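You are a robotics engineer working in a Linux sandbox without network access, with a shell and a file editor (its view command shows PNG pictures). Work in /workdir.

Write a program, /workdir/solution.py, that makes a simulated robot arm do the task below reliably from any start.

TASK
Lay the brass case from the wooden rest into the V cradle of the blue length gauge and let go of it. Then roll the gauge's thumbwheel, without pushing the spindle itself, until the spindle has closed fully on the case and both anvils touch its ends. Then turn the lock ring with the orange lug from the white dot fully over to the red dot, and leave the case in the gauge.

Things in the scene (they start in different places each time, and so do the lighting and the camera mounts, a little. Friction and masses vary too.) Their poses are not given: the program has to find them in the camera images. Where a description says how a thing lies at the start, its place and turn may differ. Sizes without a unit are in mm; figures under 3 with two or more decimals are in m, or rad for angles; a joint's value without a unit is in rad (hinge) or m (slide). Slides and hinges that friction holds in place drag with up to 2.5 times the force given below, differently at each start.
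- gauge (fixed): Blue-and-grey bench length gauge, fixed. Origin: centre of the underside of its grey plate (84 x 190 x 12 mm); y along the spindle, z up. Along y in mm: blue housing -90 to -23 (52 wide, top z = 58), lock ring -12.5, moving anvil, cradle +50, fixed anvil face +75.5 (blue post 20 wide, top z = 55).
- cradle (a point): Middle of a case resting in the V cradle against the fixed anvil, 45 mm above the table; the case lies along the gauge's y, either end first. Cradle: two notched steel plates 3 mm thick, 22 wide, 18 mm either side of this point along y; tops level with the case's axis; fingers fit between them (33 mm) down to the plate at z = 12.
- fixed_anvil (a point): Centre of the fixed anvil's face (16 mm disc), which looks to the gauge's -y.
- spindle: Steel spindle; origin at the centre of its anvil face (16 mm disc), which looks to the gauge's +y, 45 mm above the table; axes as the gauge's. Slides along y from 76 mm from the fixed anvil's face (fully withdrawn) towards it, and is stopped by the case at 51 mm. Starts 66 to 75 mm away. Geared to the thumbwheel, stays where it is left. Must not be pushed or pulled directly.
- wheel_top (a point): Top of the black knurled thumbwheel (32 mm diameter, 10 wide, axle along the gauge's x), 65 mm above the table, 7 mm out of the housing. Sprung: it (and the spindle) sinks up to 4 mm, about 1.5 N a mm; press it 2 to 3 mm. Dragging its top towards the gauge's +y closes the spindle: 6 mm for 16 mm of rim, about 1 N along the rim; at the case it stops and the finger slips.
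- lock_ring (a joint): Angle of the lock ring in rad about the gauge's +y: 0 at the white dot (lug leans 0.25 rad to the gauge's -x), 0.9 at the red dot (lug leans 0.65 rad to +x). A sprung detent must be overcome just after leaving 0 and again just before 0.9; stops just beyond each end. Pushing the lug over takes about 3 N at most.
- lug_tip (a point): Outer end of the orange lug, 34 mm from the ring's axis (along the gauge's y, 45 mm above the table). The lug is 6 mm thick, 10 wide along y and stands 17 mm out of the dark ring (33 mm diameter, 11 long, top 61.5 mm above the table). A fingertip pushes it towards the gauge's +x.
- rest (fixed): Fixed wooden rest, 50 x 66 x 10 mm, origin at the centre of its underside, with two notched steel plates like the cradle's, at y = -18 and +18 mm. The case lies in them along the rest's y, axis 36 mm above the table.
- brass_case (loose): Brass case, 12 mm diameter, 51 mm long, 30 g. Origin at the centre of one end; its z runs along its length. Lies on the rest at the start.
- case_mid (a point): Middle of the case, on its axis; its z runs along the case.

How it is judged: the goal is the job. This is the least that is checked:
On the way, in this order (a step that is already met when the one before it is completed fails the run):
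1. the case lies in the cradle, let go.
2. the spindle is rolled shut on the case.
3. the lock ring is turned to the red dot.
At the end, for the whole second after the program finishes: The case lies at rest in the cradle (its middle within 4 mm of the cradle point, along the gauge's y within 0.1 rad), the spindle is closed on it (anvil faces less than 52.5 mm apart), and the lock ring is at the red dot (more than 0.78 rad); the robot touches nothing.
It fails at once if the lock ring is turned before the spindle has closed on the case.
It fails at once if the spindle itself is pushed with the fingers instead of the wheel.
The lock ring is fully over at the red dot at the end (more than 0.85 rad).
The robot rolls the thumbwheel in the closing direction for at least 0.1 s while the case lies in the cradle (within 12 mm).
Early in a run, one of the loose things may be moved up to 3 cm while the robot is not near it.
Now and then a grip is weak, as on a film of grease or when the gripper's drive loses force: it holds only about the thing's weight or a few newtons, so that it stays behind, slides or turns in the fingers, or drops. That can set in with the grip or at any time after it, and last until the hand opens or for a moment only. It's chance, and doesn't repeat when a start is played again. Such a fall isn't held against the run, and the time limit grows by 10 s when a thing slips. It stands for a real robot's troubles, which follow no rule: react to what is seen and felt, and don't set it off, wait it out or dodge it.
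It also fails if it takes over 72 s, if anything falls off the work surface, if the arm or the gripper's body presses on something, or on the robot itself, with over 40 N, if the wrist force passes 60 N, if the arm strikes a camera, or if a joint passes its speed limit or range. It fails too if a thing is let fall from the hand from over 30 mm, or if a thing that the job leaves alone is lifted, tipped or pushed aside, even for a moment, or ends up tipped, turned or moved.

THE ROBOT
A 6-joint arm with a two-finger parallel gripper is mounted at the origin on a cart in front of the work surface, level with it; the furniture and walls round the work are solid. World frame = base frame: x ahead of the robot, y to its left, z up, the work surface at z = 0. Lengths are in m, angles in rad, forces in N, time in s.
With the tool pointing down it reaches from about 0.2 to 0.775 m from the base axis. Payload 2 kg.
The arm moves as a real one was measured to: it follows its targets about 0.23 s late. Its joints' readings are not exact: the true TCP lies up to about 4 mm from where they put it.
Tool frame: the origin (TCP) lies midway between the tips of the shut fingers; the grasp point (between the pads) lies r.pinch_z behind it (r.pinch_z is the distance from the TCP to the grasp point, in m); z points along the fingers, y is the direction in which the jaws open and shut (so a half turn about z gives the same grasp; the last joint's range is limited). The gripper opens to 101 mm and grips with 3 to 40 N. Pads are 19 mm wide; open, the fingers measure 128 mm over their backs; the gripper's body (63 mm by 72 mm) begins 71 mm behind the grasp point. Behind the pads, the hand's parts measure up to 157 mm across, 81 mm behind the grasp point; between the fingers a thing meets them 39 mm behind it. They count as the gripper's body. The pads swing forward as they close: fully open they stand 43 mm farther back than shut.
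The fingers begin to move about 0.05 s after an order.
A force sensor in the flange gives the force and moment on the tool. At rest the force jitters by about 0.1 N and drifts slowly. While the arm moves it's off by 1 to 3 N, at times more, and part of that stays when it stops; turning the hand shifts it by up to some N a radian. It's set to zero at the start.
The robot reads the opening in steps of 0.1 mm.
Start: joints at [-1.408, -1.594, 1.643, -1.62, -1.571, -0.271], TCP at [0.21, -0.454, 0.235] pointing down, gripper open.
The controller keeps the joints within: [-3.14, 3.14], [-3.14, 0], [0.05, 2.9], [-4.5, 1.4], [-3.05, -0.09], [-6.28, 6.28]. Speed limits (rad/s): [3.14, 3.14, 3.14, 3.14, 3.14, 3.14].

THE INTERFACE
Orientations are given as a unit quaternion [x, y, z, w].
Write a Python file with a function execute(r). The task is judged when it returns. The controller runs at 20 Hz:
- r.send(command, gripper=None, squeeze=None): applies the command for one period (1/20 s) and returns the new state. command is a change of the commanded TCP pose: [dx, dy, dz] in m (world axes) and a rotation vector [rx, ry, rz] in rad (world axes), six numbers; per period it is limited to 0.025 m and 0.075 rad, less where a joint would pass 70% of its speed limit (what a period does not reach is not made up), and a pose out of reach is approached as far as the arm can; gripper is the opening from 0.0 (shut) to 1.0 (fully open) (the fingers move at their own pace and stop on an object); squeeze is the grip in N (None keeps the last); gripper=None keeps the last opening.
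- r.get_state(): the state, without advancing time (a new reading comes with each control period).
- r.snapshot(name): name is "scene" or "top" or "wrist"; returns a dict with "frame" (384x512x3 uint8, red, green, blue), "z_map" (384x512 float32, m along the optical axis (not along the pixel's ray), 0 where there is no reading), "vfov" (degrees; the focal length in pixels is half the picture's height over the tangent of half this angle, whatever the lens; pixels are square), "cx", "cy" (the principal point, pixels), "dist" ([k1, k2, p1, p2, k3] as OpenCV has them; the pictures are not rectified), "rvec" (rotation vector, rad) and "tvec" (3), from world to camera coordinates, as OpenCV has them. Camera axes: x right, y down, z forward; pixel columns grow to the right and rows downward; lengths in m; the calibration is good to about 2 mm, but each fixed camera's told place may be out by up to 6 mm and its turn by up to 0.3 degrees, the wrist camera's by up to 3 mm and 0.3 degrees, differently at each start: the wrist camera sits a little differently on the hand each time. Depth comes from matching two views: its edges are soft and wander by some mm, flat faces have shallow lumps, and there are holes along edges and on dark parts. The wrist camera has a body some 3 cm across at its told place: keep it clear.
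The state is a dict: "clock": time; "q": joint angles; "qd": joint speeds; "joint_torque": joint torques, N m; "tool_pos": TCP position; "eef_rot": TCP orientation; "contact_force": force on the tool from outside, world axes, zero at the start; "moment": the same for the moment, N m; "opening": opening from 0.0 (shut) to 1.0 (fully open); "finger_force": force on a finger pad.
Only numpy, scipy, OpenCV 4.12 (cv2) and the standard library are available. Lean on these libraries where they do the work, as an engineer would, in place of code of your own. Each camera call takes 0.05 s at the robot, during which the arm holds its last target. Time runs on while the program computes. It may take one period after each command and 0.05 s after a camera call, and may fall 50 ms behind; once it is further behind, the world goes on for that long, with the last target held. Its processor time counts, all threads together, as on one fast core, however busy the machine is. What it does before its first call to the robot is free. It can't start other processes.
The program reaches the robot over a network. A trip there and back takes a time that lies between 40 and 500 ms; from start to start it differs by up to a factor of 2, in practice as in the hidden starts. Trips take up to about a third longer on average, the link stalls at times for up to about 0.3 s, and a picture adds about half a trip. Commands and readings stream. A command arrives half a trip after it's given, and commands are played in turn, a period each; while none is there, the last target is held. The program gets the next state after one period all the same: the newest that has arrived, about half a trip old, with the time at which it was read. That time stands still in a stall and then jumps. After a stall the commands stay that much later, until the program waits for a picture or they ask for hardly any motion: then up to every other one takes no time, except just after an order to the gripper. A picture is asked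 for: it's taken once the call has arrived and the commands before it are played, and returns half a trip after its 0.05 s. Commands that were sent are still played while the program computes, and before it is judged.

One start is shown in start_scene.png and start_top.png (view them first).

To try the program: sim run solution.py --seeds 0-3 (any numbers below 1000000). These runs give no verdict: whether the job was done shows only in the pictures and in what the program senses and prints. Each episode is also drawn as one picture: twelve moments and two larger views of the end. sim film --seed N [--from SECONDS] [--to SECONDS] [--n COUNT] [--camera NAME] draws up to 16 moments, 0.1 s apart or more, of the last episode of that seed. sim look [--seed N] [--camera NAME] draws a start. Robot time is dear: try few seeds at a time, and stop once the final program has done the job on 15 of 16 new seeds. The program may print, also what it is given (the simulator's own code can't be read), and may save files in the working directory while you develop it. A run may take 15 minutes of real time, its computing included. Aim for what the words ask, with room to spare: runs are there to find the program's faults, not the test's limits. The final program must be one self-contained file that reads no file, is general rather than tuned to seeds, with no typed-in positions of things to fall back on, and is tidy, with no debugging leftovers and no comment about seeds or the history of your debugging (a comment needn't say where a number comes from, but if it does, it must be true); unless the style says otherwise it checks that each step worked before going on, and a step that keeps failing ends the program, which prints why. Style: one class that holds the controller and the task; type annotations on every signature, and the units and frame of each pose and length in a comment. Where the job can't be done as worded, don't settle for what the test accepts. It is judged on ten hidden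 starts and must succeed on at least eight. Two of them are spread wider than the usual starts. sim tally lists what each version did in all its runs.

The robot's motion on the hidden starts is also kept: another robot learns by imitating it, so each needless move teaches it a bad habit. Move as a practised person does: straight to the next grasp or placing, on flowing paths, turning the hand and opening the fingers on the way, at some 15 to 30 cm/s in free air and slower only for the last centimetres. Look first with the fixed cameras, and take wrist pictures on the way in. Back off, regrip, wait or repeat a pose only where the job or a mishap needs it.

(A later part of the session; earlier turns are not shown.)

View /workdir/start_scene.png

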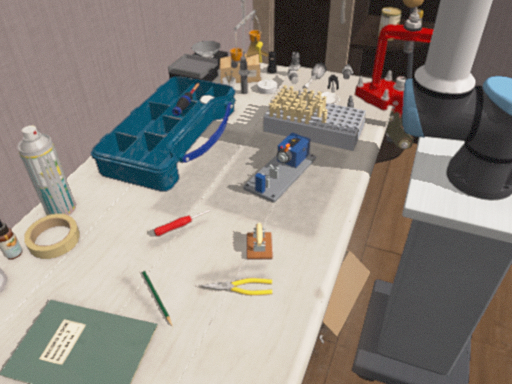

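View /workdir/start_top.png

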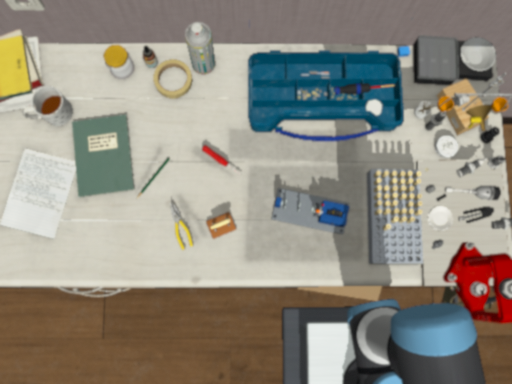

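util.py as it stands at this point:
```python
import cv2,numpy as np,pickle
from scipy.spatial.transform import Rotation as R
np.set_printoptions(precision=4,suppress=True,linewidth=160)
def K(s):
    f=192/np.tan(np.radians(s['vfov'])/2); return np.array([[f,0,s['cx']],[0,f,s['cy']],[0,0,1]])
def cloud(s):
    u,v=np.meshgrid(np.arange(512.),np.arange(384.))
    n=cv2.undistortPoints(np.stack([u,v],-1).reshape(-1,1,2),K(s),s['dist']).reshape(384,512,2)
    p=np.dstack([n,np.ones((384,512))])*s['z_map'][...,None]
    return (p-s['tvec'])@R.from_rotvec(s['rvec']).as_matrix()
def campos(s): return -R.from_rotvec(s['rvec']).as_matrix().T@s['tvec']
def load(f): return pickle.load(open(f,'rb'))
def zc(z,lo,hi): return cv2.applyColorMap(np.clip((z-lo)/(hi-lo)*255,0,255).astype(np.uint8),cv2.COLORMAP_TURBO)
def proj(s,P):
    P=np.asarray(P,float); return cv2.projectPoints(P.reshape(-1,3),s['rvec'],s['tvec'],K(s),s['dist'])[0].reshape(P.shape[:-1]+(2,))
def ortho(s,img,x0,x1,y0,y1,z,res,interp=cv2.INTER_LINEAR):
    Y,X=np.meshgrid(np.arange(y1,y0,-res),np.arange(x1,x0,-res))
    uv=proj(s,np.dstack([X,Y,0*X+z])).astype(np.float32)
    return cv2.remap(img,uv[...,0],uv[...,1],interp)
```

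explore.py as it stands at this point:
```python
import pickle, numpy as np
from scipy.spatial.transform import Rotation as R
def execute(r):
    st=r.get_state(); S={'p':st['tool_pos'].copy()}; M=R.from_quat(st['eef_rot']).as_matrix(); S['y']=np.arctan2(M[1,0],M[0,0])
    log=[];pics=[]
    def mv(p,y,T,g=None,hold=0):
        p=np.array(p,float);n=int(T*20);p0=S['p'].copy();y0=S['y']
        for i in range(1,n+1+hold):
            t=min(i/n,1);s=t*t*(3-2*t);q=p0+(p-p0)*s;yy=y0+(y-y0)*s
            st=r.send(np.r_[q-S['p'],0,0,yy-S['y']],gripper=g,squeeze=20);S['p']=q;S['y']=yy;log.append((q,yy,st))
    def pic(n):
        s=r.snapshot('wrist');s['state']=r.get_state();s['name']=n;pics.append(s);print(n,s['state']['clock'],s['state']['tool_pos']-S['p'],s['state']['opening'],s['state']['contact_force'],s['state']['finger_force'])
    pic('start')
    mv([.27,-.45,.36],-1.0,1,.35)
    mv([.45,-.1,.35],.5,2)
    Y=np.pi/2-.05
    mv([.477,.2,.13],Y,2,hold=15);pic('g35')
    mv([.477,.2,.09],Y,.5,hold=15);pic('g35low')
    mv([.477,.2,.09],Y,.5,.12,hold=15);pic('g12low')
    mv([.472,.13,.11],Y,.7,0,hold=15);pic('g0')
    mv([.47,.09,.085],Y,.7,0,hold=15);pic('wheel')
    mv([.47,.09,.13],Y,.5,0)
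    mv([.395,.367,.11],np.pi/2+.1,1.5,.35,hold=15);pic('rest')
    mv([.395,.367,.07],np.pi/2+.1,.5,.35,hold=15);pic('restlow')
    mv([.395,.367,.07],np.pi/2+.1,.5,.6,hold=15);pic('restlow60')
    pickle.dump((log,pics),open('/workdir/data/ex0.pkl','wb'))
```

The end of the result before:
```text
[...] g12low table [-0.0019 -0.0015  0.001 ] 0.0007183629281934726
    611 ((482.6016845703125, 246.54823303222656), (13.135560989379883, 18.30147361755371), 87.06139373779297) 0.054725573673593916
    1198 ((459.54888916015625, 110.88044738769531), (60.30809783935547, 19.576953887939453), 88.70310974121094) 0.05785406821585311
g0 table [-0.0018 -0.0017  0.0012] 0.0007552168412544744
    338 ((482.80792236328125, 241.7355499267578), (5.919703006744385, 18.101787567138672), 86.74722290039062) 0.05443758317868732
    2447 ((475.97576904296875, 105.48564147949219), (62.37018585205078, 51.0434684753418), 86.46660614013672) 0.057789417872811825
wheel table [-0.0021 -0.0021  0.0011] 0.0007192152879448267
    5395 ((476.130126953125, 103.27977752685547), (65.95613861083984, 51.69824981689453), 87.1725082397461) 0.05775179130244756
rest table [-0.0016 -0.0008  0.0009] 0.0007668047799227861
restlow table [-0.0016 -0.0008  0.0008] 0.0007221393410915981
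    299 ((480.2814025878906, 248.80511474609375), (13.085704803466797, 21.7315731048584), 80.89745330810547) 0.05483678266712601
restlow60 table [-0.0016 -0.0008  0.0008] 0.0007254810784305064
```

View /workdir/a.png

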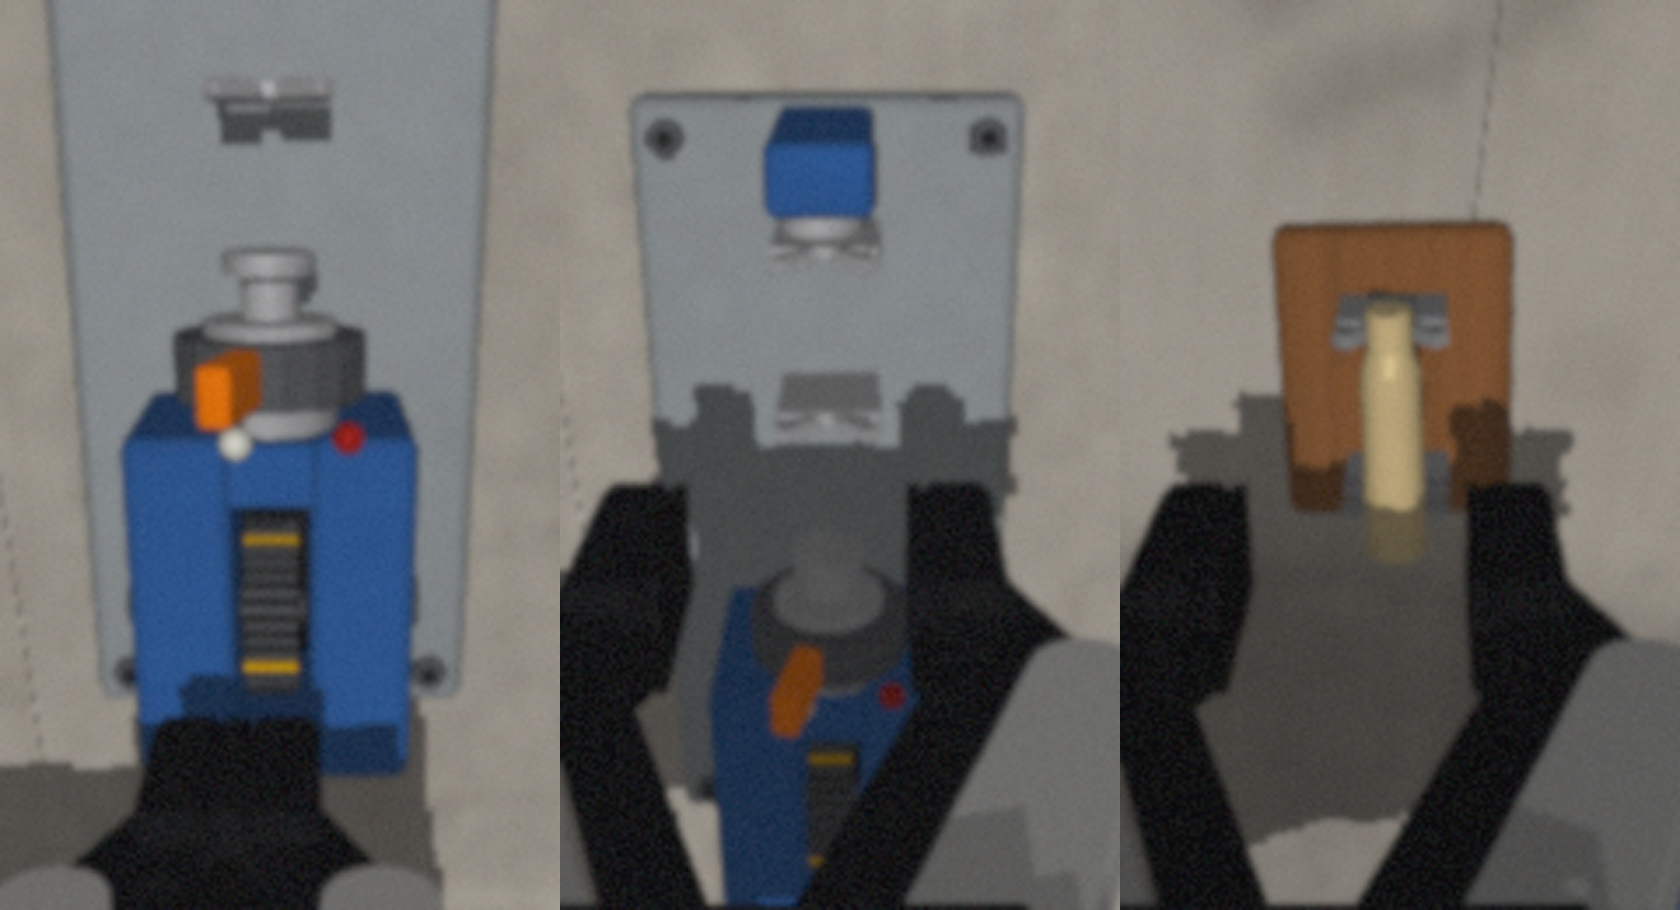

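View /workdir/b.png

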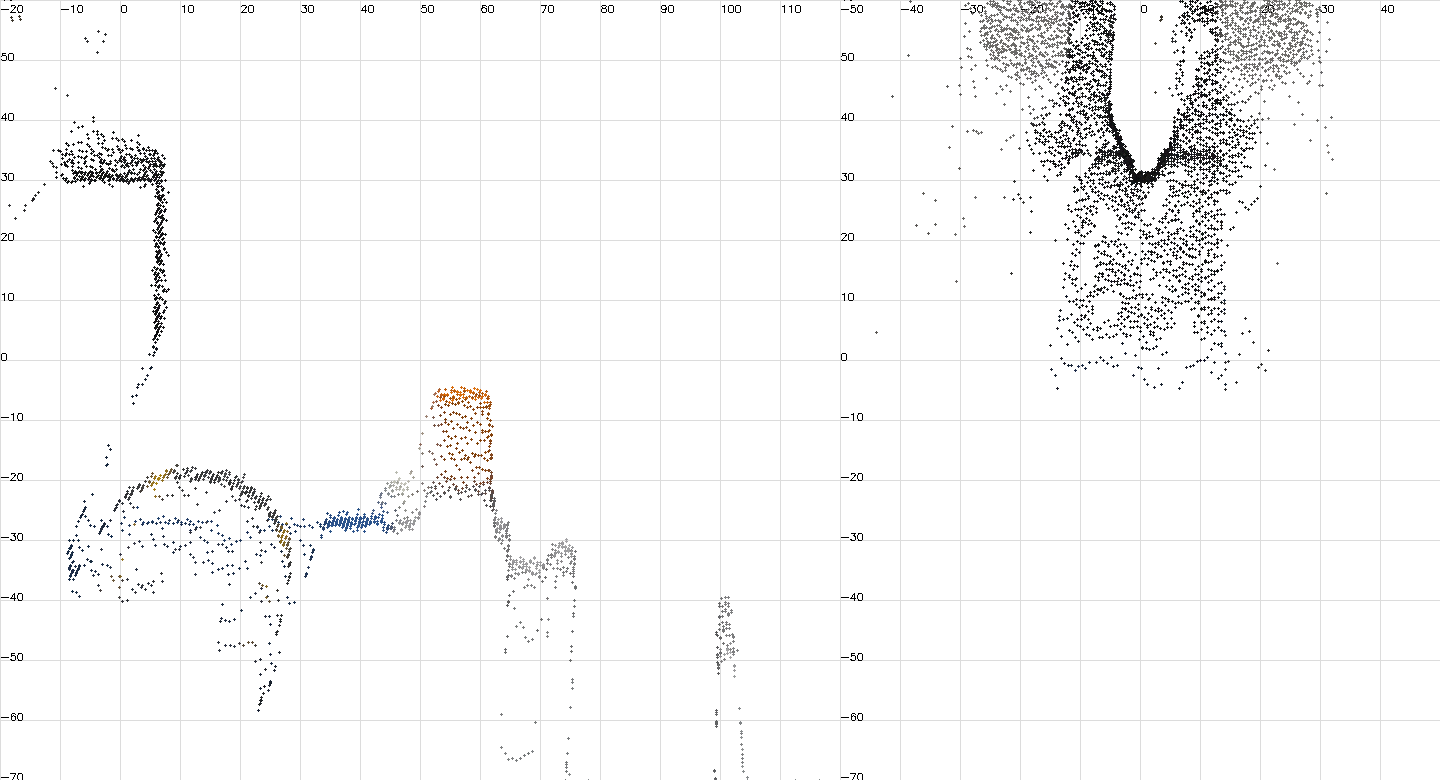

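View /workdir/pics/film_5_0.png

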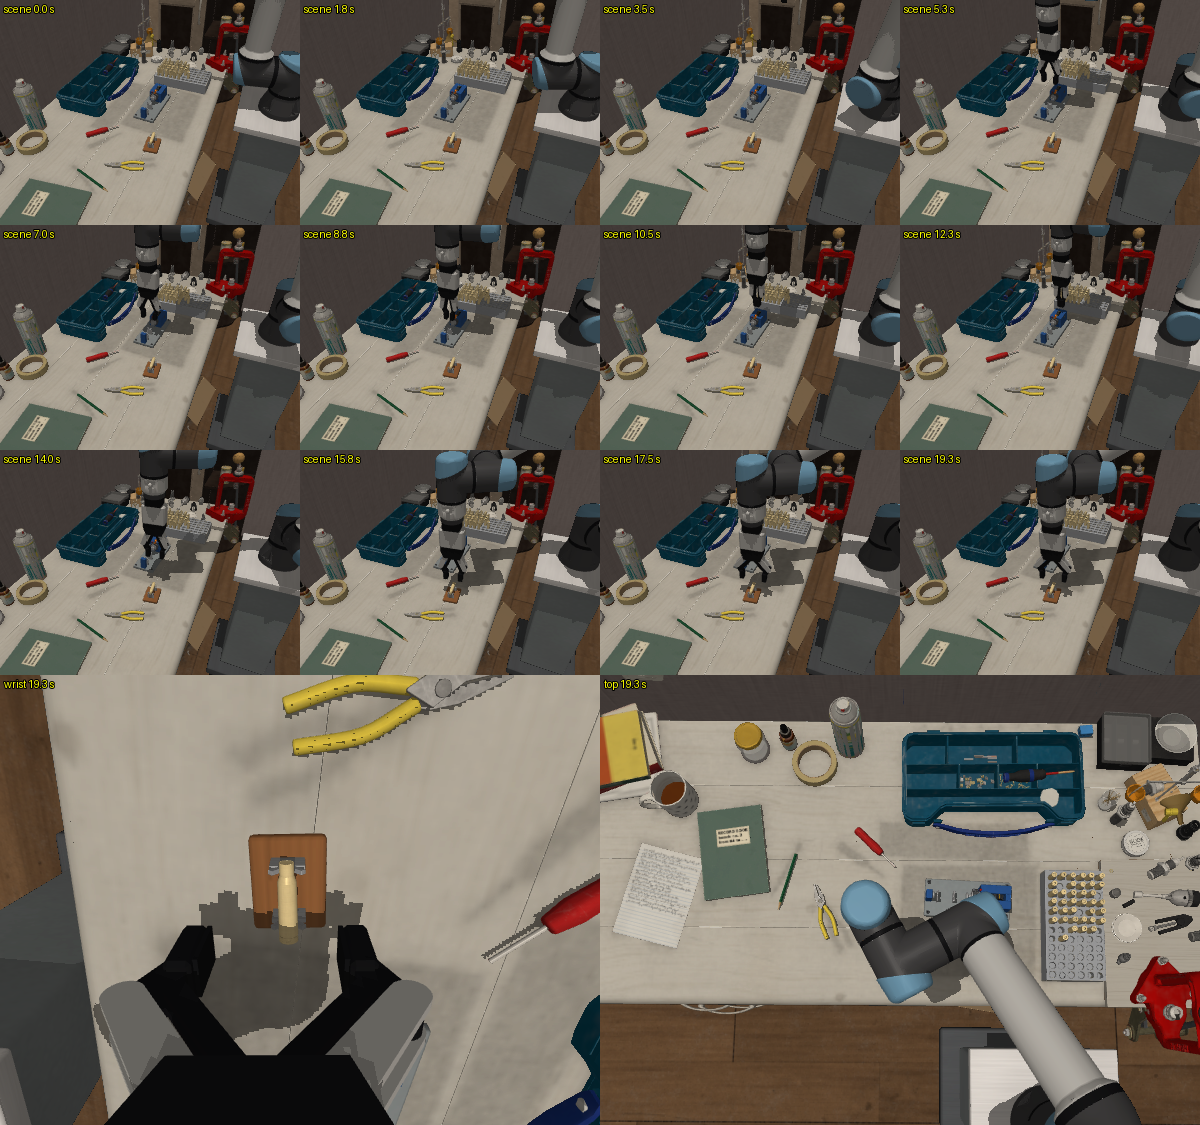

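```bash
cd /workdir; python3 - <<'E'
from util import *
log,pics=load('data/ex0.pkl')
s=pics[7];P=cloud(s);hsv=cv2.cvtColor(s['frame'],cv2.COLOR_RGB2HSV)
m=(s['z_map']>0)&(hsv[...,0]>17)&(hsv[...,0]<30)&(hsv[...,1]>60)&(P[...,2]>.036)&(P[...,2]<.05)
m[:,300:]=0;m[:,:200]=0
print(cv2.minAreaRect((P[m][:,:2]*1000).astype(np.float32)),np.percentile(P[m][:,2],80),np.percentile(hsv[m],[5,50,95],axis=0))
src=open('explore.py').read().split("    pic('start')")[0]
c=np.array(cv2.minAreaRect((P[m][:,:2]).astype(np.float32))[0]);v=np.linalg.svd(P[m][:,:2]-P[m][:,:2].mean(0),full_matrices=False)[2][0];v*=np.sign(v[1]);cy=np.arctan2(v[1],v[0])
src+=f'''
    c=np.array([{c[0]},{c[1]}+.0023]);cy={cy}
'''+'''
    Y=1.5255;ey=np.array([np.cos(Y),np.sin(Y),0]);ex=np.array([ey[1],-ey[0],0]);o=np.array([.4760,.1056,0.0005])+.0565*ey
    G=lambda x,y,z:o+(x*ex+y*ey+np.array([0,0,z]))/1000
    marks={}
    def mk(n): marks[n]=len(log)
    mv([.27,-.45,.36],-1.0,1,.35)
    mv([.45,-.1,.35],-1.3,2)
    mv([*c,.075],cy-np.pi,2.5,hold=12);pic('rest_back')
    mv([*c,.075],cy,3.4,hold=12);pic('rest')
    mk('grasp');mv([*c,.028],cy,.8,hold=4);mv([*c,.028],cy,.05,0,hold=20);mv([*c,.08],cy,.7)
    mv(G(0,47,75),Y,1.2);pic('pre0');mv(G(0,47,75),Y,.5);pic('pre')
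    mk('place');mv(G(0,47,42),Y,.8);mv(G(0,47,36),Y,1.5,hold=8);mv(G(0,47,36),Y,.05,.3,hold=12);mv(G(0,47,95),Y,.7)
    mv(G(0,-56,90),Y,1,0);mv(G(0,-56,70),Y,.6,hold=10);pic('wheel')
    mk('press');mv(G(0,-56,62),Y,2,hold=6);mv(G(0,-56,68),Y,.5)
    for k in range(3):
        mv(G(0,-73,68),Y,.6);mk('stroke%d'%k);mv(G(0,-73,62.5),Y,.4);mv(G(0,-39,62.5),Y,2);mv(G(0,-39,69),Y,.4,hold=6);pic('stroke%d'%k)
    mv(G(-30,-39,69),Y,.6);mv(G(-30,-12.5,67),Y,.6,hold=6);mk('lug');mv(G(2,-12.5,67),Y,3,hold=8);mv(G(-3,-12.5,69),Y,.4);mv(G(-3,-45,85),Y,.7,hold=8);pic('end')
    pickle.dump((log,pics,marks),open('/workdir/data/ex1.pkl','wb'))
'''
open('explore2.py','w').write(src)
E
sim run explore2.py --seeds 0; python3 -c "
from util import *
log,pics,marks=load('data/ex1.pkl')
f=[cv2.resize(p['frame'][:260,160:340,::-1],None,fx=2,fy=2,interpolation=cv2.INTER_CUBIC) for p in pics[1:]]
cv2.imwrite('a.png',np.vstack([np.hstack(f[i:i+4]) for i in (0,4)]))
Y=1.5255;ey=np.array([np.cos(Y),np.sin(Y),0]);ex=np.array([ey[1],-ey[0],0]);o=np.array([.4760,.1056,0.0005])+.0565*ey;M=np.array([ex,ey,[0,0,1]])
np.set_printoptions(precision=1)
for n,i in marks.items():
  print(n);f0=log[i][2]['contact_force']
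  for q,y,s in log[i:i+(76 if n in('lug','place') else 56):2]: print('  %.2f'%s['clock'],M@(q-o)*1000,M@(s['tool_pos']-o)*1000,M@(s['contact_force']-f0),'%.3f %.1f'%(s['opening'],s['finger_force']))
"
```

View /workdir/a.png

```text
((407.3671875, 364.997314453125), (23.927778244018555, 52.401466369628906), 4.441170692443848) 0.04263913817359129 [[ 19.  79.  92.]
 [ 21.  88. 165.]
 [ 22.  92. 186.]]
seed 0: ran (44.05 s, 0.06 s of it while the program computed)
  peaks (forces smoothed over 0.04 s; joint_speed as a share of its limit): {'wrist_N': 11.01, 'joint_speed': 0.44}
  printed:
    rest_back 6.25 [ 3.75770216e-06 -4.73266879e-05  2.61724471e-05] 0.34929563492063487 [ 1.45441751 -0.53131635 -0.05583427] 0.0
    rest 10.45 [-1.68234718e-06  3.44535862e-07 -4.50145214e-07] 0.34929563492063487 [-3.4600057  -9.70320327  0.16806736] 0.0
    pre0 14.5667 [-0.00449547  0.01036188  0.00025241] 0.10601190476190475 [-3.85052655e+00 -9.89162102e+00  1.29522501e-03] 18.75927597284317
    pre 15.2417 [-3.93698944e-05  3.01556414e-05 -3.33941130e-05] 0.10601190476190475 [-4.09292454 -8.59373008 -0.35447404] 18.75947803258896
    wheel 21.575 [-5.00851965e-06  3.96767635e-07  6.73203129e-05] -0.0 [-4.04933372 -8.51239595  0.39560837] 0.0
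    stroke0 28.2667 [ 1.04435778e-05 -2.74212915e-06 -3.57608196e-04] -0.0 [-4.42436903 -8.72914316 -0.74964948] 0.0
    stroke1 32.225 [ 1.62117097e-05 -2.87470415e-06 -2.14731687e-04] -0.0 [-4.25883718 -8.84201937 -0.13648882] 0.0
    stroke2 36.0833 [ 1.34632065e-05 -6.81455334e-06 -3.77831949e-04] -0.0 [-4.23188364 -8.98146544  0.4703009 ] 0.0
    end 42.6583 [ 1.60807845e-05  1.72905968e-04 -8.47771206e-05] -0.0 [-3.82502533e+00 -8.53750090e+00  6.01372138e-03] 0.0
seed 0 drawn, picture: /workdir/pics/film_6_0.png
1 run
grasp
  10.50 [-80.4 201.8  74. ] [-80.4 201.8  74.5] [0. 0. 0.] 0.349 0.0
  10.60 [-80.4 201.8  70.2] [-80.4 201.8  74.5] [ 0.3 -0.1  0.2] 0.349 0.0
  10.70 [-80.4 201.8  63.6] [-80.4 201.8  74.1] [ 0.5 -0.2  0.4] 0.349 0.0
  10.80 [-80.4 201.8  55.4] [-80.3 201.9  72.1] [-0.7 -0.6  0.2] 0.349 0.0
  10.89 [-80.4 201.8  46.6] [-80.4 201.9  68.3] [ 0.3 -0.3  0.3] 0.349 0.0
  11.00 [-80.4 201.8  38.4] [-80.3 201.9  61.7] [ 0.3  0.1 -0.7] 0.349 0.0
  11.10 [-80.4 201.8  31.8] [-80.3 201.9  54.5] [-0.1 -0.9 -0.6] 0.349 0.0
  11.18 [-80.4 201.8  28. ] [-80.3 201.9  48.2] [-0.8  0.6 -1.1] 0.349 0.0
  11.30 [-80.4 201.8  27.5] [-80.3 201.9  39.9] [-0.7 -0.5  0.1] 0.349 0.0
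  11.40 [-80.4 201.8  27.5] [-80.4 201.8  34.1] [-0.1 -0.2 -0.6] 0.349 0.0
  11.49 [-80.4 201.8  27.5] [-80.4 201.8  30.8] [-0.4  0.4 -1.4] 0.349 0.0
  11.60 [-80.4 201.8  27.5] [-80.4 201.8  28.8] [-0.3  0.3 -0.3] 0.345 0.0
  11.69 [-80.4 201.8  27.5] [-80.5 201.8  28.1] [-1.   0.3  0.4] 0.238 0.4
  11.79 [-80.4 201.8  27.5] [-80.5 201.8  27.7] [ 0.4 -0.   1.2] 0.113 7.2
  11.90 [-80.4 201.8  27.5] [-80.4 201.9  27.7] [-0.4 -0.2  1.8] 0.106 19.0
  12.00 [-80.4 201.8  27.5] [-80.4 201.9  27.7] [-0.6 -0.1  2.2] 0.106 19.0
  12.10 [-80.4 201.8  27.5] [-80.4 201.9  27.7] [-0.7 -0.4  2. ] 0.106 19.0
  12.19 [-80.4 201.8  27.5] [-80.4 201.9  27.7] [-0.6 -0.2  2.2] 0.106 19.0
  12.30 [-80.4 201.8  27.5] [-80.4 201.9  27.7] [-0.8 -0.1  2.1] 0.106 19.0
  12.40 [-80.4 201.8  27.5] [-80.4 201.9  27.6] [-0.7 -0.1  2.5] 0.106 19.0
  12.50 [-80.4 201.8  27.5] [-80.4 201.9  27.7] [-0.5 -0.3  2.5] 0.106 19.0
  12.59 [-80.4 201.8  30.4] [-80.4 201.9  27.6] [-0.9 -0.1  2.2] 0.106 19.0
  12.70 [-80.4 201.8  37.8] [-80.4 201.9  27.7] [-0.3 -0.   1.4] 0.106 19.0
  12.80 [-80.4 201.8  48. ] [-80.5 201.8  28.7] [-0.1  0.7 -1. ] 0.106 18.8
  12.90 [-80.4 201.8  59. ] [-80.5 201.8  32.4] [-0.3  0.3 -1.6] 0.106 18.8
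  13.00 [-80.4 201.8  69.2] [-80.5 201.8  39.1] [ 0.2 -0.6 -1.3] 0.106 18.8
  13.09 [-80.4 201.8  76.6] [-80.4 201.8  47.2] [ 0.3  0.7 -1.5] 0.106 18.8
  13.20 [-80.4 201.8  79.5] [-80.3 201.9  57.8] [-0.3  0.3 -0.4] 0.106 18.8
place
  15.30 [-0.  47.  74.6] [-0. 47. 75.] [0. 0. 0.] 0.106 18.8
  15.40 [-0. 47. 72.] [-0. 47. 75.] [-0.2  0.1  0.1] 0.106 18.8
  15.50 [-0.  47.  67.3] [-0.  47.  74.7] [ 0.  -0.3  0.3] 0.106 18.8
  15.58 [-0.  47.  61.6] [ 0.  47.  73.7] [ 0.1 -0.6  0.3] 0.106 18.8
  15.70 [-0.  47.  55.4] [ 0.1 47.  70.6] [0.2 0.1 0.7] 0.106 18.8
  15.80 [-0.  47.  49.7] [ 0.  47.  66.3] [0.1 0.4 0.4] 0.106 18.8
  15.89 [-0. 47. 45.] [ 0.1 47.  61.6] [ 0.5 -0.   0.1] 0.106 18.8
  16.00 [-0.  47.  42.4] [ 0.  47.  55.6] [-0.  -0.1  1. ] 0.106 18.8
  16.10 [-0. 47. 42.] [ 0.  47.  50.4] [ 0.7 -0.1  0.3] 0.106 18.8
  16.18 [-0.  47.  41.8] [ 0. 47. 47.] [ 0.  -0.5  0.4] 0.106 18.8
  16.29 [-0.  47.  41.6] [-0.1 47.  44.1] [ 0.1 -0.5  0.3] 0.106 18.8
  16.39 [-0.  47.  41.2] [-0.1 47.  42.8] [-0.5 -0.5  0.6] 0.106 18.8
  16.50 [-0.  47.  40.7] [-0.  47.  42.1] [ 0.1 -0.   0.2] 0.106 18.8
  16.60 [-0.  47.  40.2] [-0.  47.  41.6] [ 0.  -0.3  0.5] 0.106 18.8
  16.70 [-0.  47.  39.6] [-0.  47.  41.2] [-0.1  0.1  0.2] 0.106 18.8
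  16.78 [-0. 47. 39.] [-0.  47.  40.9] [-0.1 -0.1  0.3] 0.106 18.8
  16.89 [-0.  47.  38.4] [-0.  47.  40.4] [ 0.5 -0.3  0.3] 0.106 18.8
  17.00 [-0.  47.  37.8] [-0.  47.  39.8] [ 0.1 -0.4  0.4] 0.106 18.8
  17.08 [-0.  47.  37.3] [-0.  47.  39.3] [ 0.3 -0.3  0.9] 0.106 18.8
  17.19 [-0.  47.  36.8] [-0.  47.  38.7] [ 0.2 -0.3  0.5] 0.106 18.8
  17.30 [-0.  47.  36.4] [-0.  47.  38.1] [-0.3 -0.4  0.3] 0.106 18.8
  17.40 [-0.  47.  36.2] [-0.  47.  37.5] [-0.3 -0.5  0.4] 0.106 18.8
  17.50 [-0. 47. 36.] [-0.  47.  37.1] [-0.2 -0.6  0.2] 0.106 18.8
  17.60 [-0. 47. 36.] [-0.  47.  36.6] [-0.1 -0.6 -0.3] 0.106 18.8
  17.70 [-0. 47. 36.] [-0.  47.  36.3] [-0.3 -0.4 -0. ] 0.106 18.8
  17.79 [-0. 47. 36.] [-0.  47.  36.1] [-0.3 -0.4 -0. ] 0.106 18.8
  17.90 [-0. 47. 36.] [-0. 47. 36.] [-0.3 -0.1  0.2] 0.106 18.8
  18.00 [-0. 47. 36.] [-0. 47. 36.] [-0.1 -0.1  0.3] 0.106 18.8
  18.10 [-0. 47. 36.] [-0. 47. 36.] [-0.  -0.4  0.1] 0.120 1.0
  18.20 [-0. 47. 36.] [-0. 47. 36.] [-0.2 -0.2  0.4] 0.239 0.0
  18.30 [-0. 47. 36.] [-0. 47. 36.] [ 0.2 -0.4  0.5] 0.300 0.0
  18.38 [-0. 47. 36.] [-0. 47. 36.] [-0.3 -0.1  0.5] 0.300 0.0
  18.49 [-0. 47. 36.] [-0. 47. 36.] [-0.1 -0.2  0.5] 0.300 0.0
  18.60 [-0. 47. 36.] [-0. 47. 36.] [-0.4 -0.3  0.7] 0.300 0.0
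  18.70 [-0.  47.  39.3] [-0. 47. 36.] [ 0.1 -0.3  0.4] 0.300 0.0
  18.80 [-0.  47.  47.7] [-0. 47. 36.] [-0.2 -0.2  0. ] 0.300 0.0
  18.90 [-0.  47.  59.2] [-0.1 47.  36.8] [ 0.2 -0.3 -0.1] 0.300 0.0
  19.00 [-0.  47.  71.8] [-0.1 47.  40.2] [-0.3 -1.3 -0.4] 0.300 0.0
press
  21.62 [ -0. -56.  70.] [ -0. -56.  70.] [0. 0. 0.] -0.000 0.0
  21.71 [ -0.  -56.   69.9] [ -0. -56.  70.] [ 0.1  0.1 -0.2] -0.000 0.0
  21.82 [ -0.  -56.   69.7] [  0. -56.  70.] [ 0.3 -0.   0. ] -0.000 0.0
  21.92 [ -0.  -56.   69.4] [  0.  -56.   69.9] [-0.   0.1  0.4] -0.000 0.0
  22.02 [ -0. -56.  69.] [  0.  -56.   69.8] [0.2 0.1 0.1] -0.000 0.0
  22.12 [ -0.  -56.   68.5] [ -0.  -56.   69.6] [-0.  -0.1  0.2] -0.000 0.0
  22.15 [ -0. -56.  68.] [  0.  -56.   69.5] [-0.2  0.2 -0.2] -0.000 0.0
  22.15 [ -0.  -56.   67.5] [  0.  -56.   69.5] [-0.2  0.2 -0.2] -0.000 0.0
  22.43 [ -0.  -56.   66.9] [ -0.  -56.   68.7] [0.4 0.2 0.2] -0.000 0.0
  22.52 [ -0.  -56.   66.3] [ -0.  -56.   68.6] [ 0.1  0.1 -0.1] -0.000 0.0
  22.61 [ -0.  -56.   65.7] [  0.  -56.   68.3] [-0.4 -0.   0.1] -0.000 0.0
  22.73 [ -0.  -56.   65.1] [  0.  -56.   67.8] [-0.  -0.3 -0.2] -0.000 0.0
  22.82 [ -0.  -56.   64.5] [  0.  -56.   67.4] [ 0.5  0.5 -0.5] -0.000 0.0
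  22.93 [ -0. -56.  64.] [  0.  -56.   66.8] [0.2 0.3 0.4] -0.000 0.0
  23.02 [ -0.  -56.   63.5] [ -0.  -56.   66.2] [-0.1 -0.1  0.1] -0.000 0.0
  23.12 [ -0. -56.  63.] [ -0.  -56.   65.6] [-0.1 -0.4  0.5] -0.000 0.0
  23.23 [ -0.  -56.   62.6] [  0.  -56.   65.1] [-0.5  0.2  0.4] -0.000 0.2
  23.32 [ -0.  -56.   62.3] [  0.  -56.   64.6] [-0.3 -0.   1.1] 0.000 0.6
  23.42 [ -0.  -56.   62.1] [  0.  -56.   64.1] [-0.7  0.1  1.7] 0.000 0.8
  23.52 [ -0. -56.  62.] [  0.1 -56.   63.6] [-1.1  0.1  2.8] 0.000 1.5
  23.62 [ -0. -56.  62.] [  0.1 -56.   63.2] [-0.6  0.3  1.7] 0.000 0.6
  23.72 [ -0. -56.  62.] [  0.2 -56.   62.9] [-1.3 -0.7  5.7] 0.000 3.4
  23.81 [ -0. -56.  62.] [  0.3 -56.   62.7] [-0.3 -0.9  4.1] 0.000 2.5
  23.93 [ -0.  -56.   62.2] [  0.3 -56.   62.5] [-0.4 -0.9  5.4] 0.000 3.6
  24.01 [ -0.  -56.   63.3] [  0.3 -56.   62.4] [0.7 0.6 1.6] 0.000 0.0
  24.06 [ -0. -56.  65.] [  0.3 -56.   62.4] [-0.4 -0.7  6.5] 0.000 4.1
  24.06 [ -0.  -56.   66.7] [  0.3 -56.   62.4] [-0.4 -0.7  6.5] 0.000 4.1
  24.32 [ -0.  -56.   67.8] [  0.2 -56.   63.4] [ 0.7 -0.4  3.8] 0.000 1.7
stroke0
  25.02 [ -0.  -73.   67.8] [  0.  -60.4  67.9] [0. 0. 0.] -0.000 0.0
  25.12 [ -0.  -73.   66.3] [  0.  -63.8  68. ] [-0.6 -0.   0.4] -0.000 0.0
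  25.23 [ -0.  -73.   64.2] [  0.  -67.3  68. ] [ 0.2 -0.5  0.6] -0.000 0.0
  25.32 [ -0.  -73.   62.7] [  0.  -69.9  68. ] [-0.6 -0.1  0.8] -0.000 0.0
  25.43 [  0.  -72.9  62.5] [  0.  -71.7  67.7] [-0.3  0.2  0.3] -0.000 0.0
  25.52 [ -0.  -72.5  62.5] [  0.  -72.4  66.9] [-0.  -0.   0.6] -0.000 0.0
  25.62 [ -0.  -71.5  62.5] [  0.  -72.7  65.6] [ 0.  -0.2  0.7] -0.000 0.0
  25.73 [ -0.  -70.2  62.5] [ -0.  -72.9  64.1] [-0.9 -0.   1.4] -0.000 0.0
  25.78 [  0.  -68.6  62.5] [ -0.  -72.8  63.5] [-0.3  0.3  1.9] -0.000 0.4
  25.78 [ -0.  -66.7  62.5] [ -0.  -72.8  63.5] [-0.3  0.3  1.9] -0.000 0.4
  26.02 [  0.  -64.6  62.5] [  0.  -71.7  62.7] [-1.6 -1.9  3.5] 0.000 1.4
  26.12 [ -0.  -62.2  62.5] [  0.1 -70.7  62.7] [-1.  -2.3  3.9] 0.000 1.5
  26.23 [ -0.  -59.8  62.5] [  0.1 -69.4  62.7] [-1.9 -2.2  4.1] 0.000 1.7
  26.32 [ -0.  -57.3  62.5] [  0.1 -67.7  62.7] [-2.1 -2.1  4.2] 0.000 1.8
  26.43 [  0.  -54.7  62.5] [  0.1 -65.7  62.7] [-1.9 -2.1  4.2] 0.000 1.9
  26.52 [ -0.  -52.2  62.5] [  0.1 -63.5  62.7] [-2.1 -0.8  4.3] 0.000 1.9
  26.62 [ -0.  -49.8  62.5] [  0.1 -61.2  62.7] [-2.3 -1.5  4.7] 0.000 2.0
  26.72 [ -0.  -47.4  62.5] [  0.1 -58.9  62.7] [-2.2 -1.6  4.2] 0.000 1.9
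  26.82 [ -0.  -45.3  62.5] [  0.1 -56.2  62.7] [-2.6 -1.7  4.7] 0.000 2.1
  26.92 [ -0.  -43.4  62.5] [  0.2 -53.9  62.7] [-1.2 -1.3  4.6] 0.000 2.6
  26.92 [ -0.  -41.8  62.5] [  0.2 -53.9  62.7] [-1.2 -1.3  4.6] 0.000 2.6
  26.92 [ -0.  -40.5  62.5] [  0.2 -53.9  62.7] [-1.2 -1.3  4.6] 0.000 2.6
  27.23 [ -0.  -39.5  62.5] [  0.3 -46.6  62.8] [-1.7 -0.2  4.6] 0.000 2.6
  27.32 [ -0.  -39.1  62.5] [  0.3 -44.8  62.8] [-1.  -0.8  4.7] 0.000 3.0
  27.43 [ -0.  -39.   62.8] [  0.2 -42.8  62.7] [-0.3 -0.9  4.4] 0.000 2.2
  27.52 [ -0.  -39.   64.6] [  0.2 -41.6  62.7] [0.4 0.1 3.1] 0.000 0.8
  27.62 [ -0.  -39.   66.9] [  0.2 -40.4  62.7] [ 0.  -0.7  2.5] 0.000 0.5
  27.71 [ -0.  -39.   68.7] [  0.1 -39.8  62.7] [-0.6 -0.4  1.9] 0.000 0.4
stroke1
  28.91 [ -0.  -73.   67.8] [  0.  -46.4  68.8] [0. 0. 0.] -0.000 0.0
  29.01 [ -0.  -73.   66.3] [  0.  -51.8  68.6] [0.9 0.  0.5] -0.000 0.0
  29.11 [ -0.  -73.   64.2] [  0.1 -58.5  68.4] [ 0.4 -0.   0.5] -0.000 0.0
  29.22 [ -0.  -73.   62.7] [  0.1 -65.2  68.2] [ 0.6 -1.4 -0.5] -0.000 0.0
  29.31 [  0.  -72.9  62.5] [  0.1 -69.   68. ] [-0.5 -0.7  0.5] -0.000 0.0
  29.41 [ -0.  -72.5  62.5] [  0.1 -71.2  67.5] [-0.1 -0.9  0.7] -0.000 0.0
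  29.51 [ -0.  -71.5  62.5] [  0.  -72.2  66.2] [-0.3  0.2 -0.2] -0.000 0.0
  29.61 [ -0.  -70.2  62.5] [  0.  -72.7  64.7] [-0.1  0.3 -0.6] -0.000 0.0
  29.69 [  0.  -68.6  62.5] [ -0.  -72.8  63.7] [ 0.3 -0.4 -0.2] -0.000 0.1
  29.80 [ -0.  -66.7  62.5] [  0.  -72.6  63.1] [-0.4 -0.9  1.4] 0.000 0.7
  29.91 [  0.  -64.6  62.5] [  0.  -72.2  62.8] [-0.3 -1.9  1.3] 0.000 1.2
  30.01 [ -0.  -62.2  62.5] [  0.1 -71.2  62.7] [-0.5 -2.3  2.3] 0.000 1.4
  30.11 [ -0.  -59.8  62.5] [  0.1 -69.9  62.7] [-1.2 -2.9  3.1] 0.000 1.7
  30.15 [ -0.  -57.3  62.5] [  0.1 -69.2  62.7] [-1.4 -2.7  3.6] 0.000 1.7
  30.15 [  0.  -54.7  62.5] [  0.1 -69.2  62.7] [-1.4 -2.7  3.6] 0.000 1.7
  30.41 [ -0.  -52.2  62.5] [  0.1 -64.1  62.7] [-0.7 -2.   3.6] 0.000 1.9
  30.51 [ -0.  -49.8  62.5] [  0.1 -61.8  62.7] [-1.5 -1.9  3.4] 0.000 1.9
  30.61 [ -0.  -47.4  62.5] [  0.1 -59.3  62.7] [-1.3 -2.1  3.4] 0.000 1.7
  30.72 [ -0.  -45.3  62.5] [  0.1 -56.6  62.7] [-2.  -1.5  3.2] 0.000 1.6
  30.81 [ -0.  -43.4  62.5] [  0.1 -54.4  62.7] [-1.6 -1.9  3. ] 0.000 1.1
  30.91 [ -0.  -41.8  62.5] [  0.2 -52.   62.7] [-0.7 -5.1  4.2] 0.000 2.0
  31.01 [ -0.  -40.5  62.5] [  0.3 -49.8  62.7] [ 0.1 -3.8  2.9] 0.000 1.6
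  31.11 [ -0.  -39.5  62.5] [  0.3 -47.6  62.7] [-0.  -4.2  3. ] 0.000 1.6
  31.21 [ -0.  -39.1  62.5] [  0.3 -45.4  62.7] [ 0.2 -3.   2.9] 0.000 1.3
  31.31 [ -0.  -39.   62.8] [  0.2 -43.5  62.7] [ 0.8 -1.7  1.6] 0.000 0.9
  31.41 [ -0.  -39.   64.6] [  0.1 -41.9  62.6] [ 0.2 -1.5  1.8] 0.000 0.6
  31.49 [ -0.  -39.   66.9] [  0.1 -40.8  62.6] [-0.1 -1.3  1.3] 0.000 0.4
  31.60 [ -0.  -39.   68.7] [  0.1 -39.9  62.6] [ 0.1 -1.3  0.4] -0.000 0.2
stroke2
  32.88 [ -0.  -73.   67.8] [  0.1 -59.9  68.4] [0. 0. 0.] -0.000 0.0
  32.98 [ -0.  -73.   66.3] [  0.1 -66.   68.2] [-0.3  0.6  0.9] -0.000 0.0
  33.08 [ -0.  -73.   64.2] [  0.1 -69.7  68. ] [0.  0.9 1. ] -0.000 0.0
  33.17 [ -0.  -73.   62.7] [  0.1 -71.6  67.2] [0.3 0.9 1.1] -0.000 0.0
  33.27 [  0.  -72.9  62.5] [  0.  -72.4  65.9] [0.7 1.1 0.9] -0.000 0.0
  33.37 [ -0.  -72.5  62.5] [  0.  -72.7  64.5] [-0.2  0.3  1.1] -0.000 0.0
  33.48 [ -0.  -71.5  62.5] [  0.  -72.8  63.4] [-0.4  1.3  1.8] 0.000 0.4
  33.58 [ -0.  -70.2  62.5] [  0.  -72.7  63. ] [-0.5  0.5  2.1] 0.000 0.7
  33.67 [  0.  -68.6  62.5] [  0.  -72.3  62.7] [-0.7 -1.2  2.8] 0.000 1.2
  33.77 [ -0.  -66.7  62.5] [  0.1 -71.7  62.7] [-1.  -3.9  3.5] 0.000 2.0
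  33.88 [  0.  -64.6  62.5] [  0.1 -70.9  62.7] [-1.2 -7.2  4.9] 0.000 3.1
  33.97 [ -0.  -62.2  62.5] [  0.3 -69.7  62.8] [-1.9 -8.9  6.4] 0.000 3.7
  34.08 [ -0.  -59.8  62.5] [  0.5 -67.7  62.9] [-1.  -7.9  7.5] 0.000 3.7
  34.17 [ -0.  -57.3  62.5] [  0.5 -65.4  63. ] [-0.8 -6.9  7.4] 0.000 3.2
  34.27 [  0.  -54.7  62.5] [  0.5 -63.1  63. ] [-0.2 -6.3  7.1] 0.000 3.2
  34.38 [ -0.  -52.2  62.5] [  0.5 -60.6  63. ] [-0.1 -6.1  7.3] 0.000 3.1
  34.39 [ -0.  -49.8  62.5] [  0.5 -60.2  63. ] [-0.8 -6.3  6.8] 0.000 3.1
  34.58 [ -0.  -47.4  62.5] [  0.5 -55.8  63. ] [-0.6 -6.3  7.1] 0.000 3.1
  34.67 [ -0.  -45.3  62.5] [  0.5 -54.3  63. ] [-0.4 -5.5  7.3] 0.000 3.1
  34.77 [ -0.  -43.4  62.5] [  0.5 -52.9  63. ] [ 0.1 -5.5  7.5] 0.000 3.1
  34.88 [ -0.  -41.8  62.5] [  0.5 -50.9  63. ] [-0.5 -5.1  7.1] 0.000 3.1
  34.97 [ -0.  -40.5  62.5] [  0.5 -49.2  63. ] [-0.3 -6.3  6.5] 0.000 3.1
  35.07 [ -0.  -39.5  62.5] [  0.5 -47.1  63. ] [-0.2 -5.4  6.1] 0.000 2.9
  35.17 [ -0.  -39.1  62.5] [  0.5 -44.8  62.9] [-0.  -3.5  5.2] 0.000 2.0
  35.27 [ -0.  -39.   62.8] [  0.3 -43.   62.8] [-0.3 -2.   4. ] 0.000 1.3
  35.38 [ -0.  -39.   64.6] [  0.2 -41.3  62.7] [ 0.  -0.4  2.2] 0.000 0.6
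  35.48 [ -0.  -39.   66.9] [  0.1 -40.2  62.6] [-1.  -0.1  1.5] 0.000 0.3
  35.58 [ -0.  -39.   68.7] [ -0.  -39.6  62.8] [-0.3 -0.2  0.9] -0.000 0.1
lug
  37.63 [-30.  -12.5  67. ] [-30.  -13.7  67.1] [0. 0. 0.] -0.000 0.0
  37.73 [-29.8 -12.5  67. ] [-30. -13.  67.] [-0.3  0.3  0.4] -0.000 0.0
  37.83 [-29.4 -12.5  67. ] [-30.  -12.7  67. ] [-0.2  0.3  0.4] -0.000 0.0
  37.93 [-28.8 -12.5  67. ] [-29.9 -12.6  67. ] [-0.4  0.1  0.3] -0.000 0.0
  38.02 [-28.1 -12.5  67. ] [-29.7 -12.5  67. ] [-0.6  0.4  0.4] -0.000 0.0
  38.13 [-27.2 -12.5  67. ] [-29.3 -12.5  67. ] [-0.6  0.1  0.3] -0.000 0.0
  38.24 [-26.1 -12.5  67. ] [-28.7 -12.5  67. ] [-0.1 -0.3  0.6] -0.000 0.0
  38.33 [-25.  -12.5  67. ] [-28.  -12.5  67. ] [0.4 0.4 0. ] -0.000 0.0
  38.42 [-23.7 -12.5  67. ] [-27.3 -12.5  67. ] [-0.1  0.3  0.7] -0.000 0.0
  38.53 [-22.4 -12.5  67. ] [-26.2 -12.5  67. ] [-0.3  0.7  0.6] -0.000 0.0
  38.63 [-21.  -12.5  67. ] [-25.1 -12.5  67. ] [-0.8  0.9 -0.2] -0.000 0.0
  38.73 [-19.5 -12.5  67. ] [-24.  -12.5  67. ] [-3.1  1.   2.9] -0.000 1.4
  38.81 [-18.  -12.5  67. ] [-23.  -12.5  67. ] [-2.9  0.6  2.5] -0.000 1.3
  38.93 [-16.4 -12.5  67. ] [-21.3 -12.5  67. ] [-2.3  0.9  2. ] -0.000 1.1
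  39.02 [-14.8 -12.5  67. ] [-20.2 -12.5  67. ] [-2.1  0.9  2. ] -0.000 0.9
  39.12 [-13.2 -12.5  67. ] [-19.2 -12.5  67. ] [-2.5  1.2  1.6] -0.000 0.8
  39.23 [-11.6 -12.5  67. ] [-17.9 -12.5  67. ] [-2.3  1.4  1.1] -0.000 0.6
  39.33 [-10.  -12.5  67. ] [-16.5 -12.5  67. ] [-2.   1.3  1.6] -0.000 0.6
  39.43 [ -8.5 -12.5  67. ] [-15.  -12.5  67. ] [-1.4  0.5  1.5] -0.000 0.5
  39.52 [ -7.  -12.5  67. ] [-13.7 -12.5  67. ] [-1.7  0.9  0.9] -0.000 0.4
  39.63 [ -5.6 -12.5  67. ] [-11.9 -12.5  67. ] [-1.1  1.1  1.1] -0.000 0.6
  39.73 [ -4.3 -12.5  67. ] [-10.5 -12.5  66.9] [-2.1  0.5  0.4] -0.000 0.9
  39.83 [ -3.  -12.5  67. ] [ -9.1 -12.5  66.8] [-2.8  0.8 -0.7] -0.000 1.1
  39.92 [ -1.9 -12.5  67. ] [ -8.  -12.5  66.7] [-2.6  0.9 -0.9] -0.000 1.0
  40.02 [ -0.8 -12.5  67. ] [ -6.5 -12.5  66.7] [-2.6  0.7 -0.8] -0.000 0.8
  40.12 [  0.1 -12.5  67. ] [ -4.9 -12.5  66.8] [-2.5  0.8 -0.7] -0.000 0.6
  40.23 [  0.8 -12.5  67. ] [ -3.5 -12.5  66.9] [-1.8  0.7 -0.2] -0.000 0.5
  40.33 [  1.4 -12.5  67. ] [ -2.3 -12.5  66.9] [-1.   0.7 -0.5] -0.000 0.3
  40.42 [  1.8 -12.5  67. ] [ -1.3 -12.5  66.9] [-1.3  0.9  0.1] -0.000 0.3
  40.53 [  2.  -12.5  67. ] [ -0.3 -12.5  66.9] [-0.8  0.8  0.3] -0.000 0.2
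  40.63 [  2.  -12.5  67. ] [  0.4 -12.5  66.9] [-1.7  1.   0.4] -0.000 0.4
  40.73 [  2.  -12.5  67. ] [  0.9 -12.5  66.9] [-1.6  0.9  0.3] -0.000 0.4
  40.83 [  2.  -12.5  67. ] [  1.4 -12.5  66.9] [-1.8  1.1 -0.1] -0.000 0.4
  40.93 [  2.  -12.5  67. ] [  1.6 -12.5  66.9] [-2.2  1.   0.4] -0.000 0.6
  41.02 [  1.8 -12.5  67.1] [  1.7 -12.5  66.9] [-2.5  0.9  0.7] -0.000 0.8
  41.13 [  0.4 -12.5  67.6] [  1.7 -12.5  66.9] [-2.8  1.   0.8] -0.000 1.0
  41.23 [ -1.4 -12.5  68.4] [  1.6 -12.5  66.9] [-2.1  0.7  0. ] -0.000 0.5
  41.33 [ -2.8 -12.5  68.9] [  1.3 -12.5  67.2] [-0.1  1.1  0.5] -0.000 0.0
```

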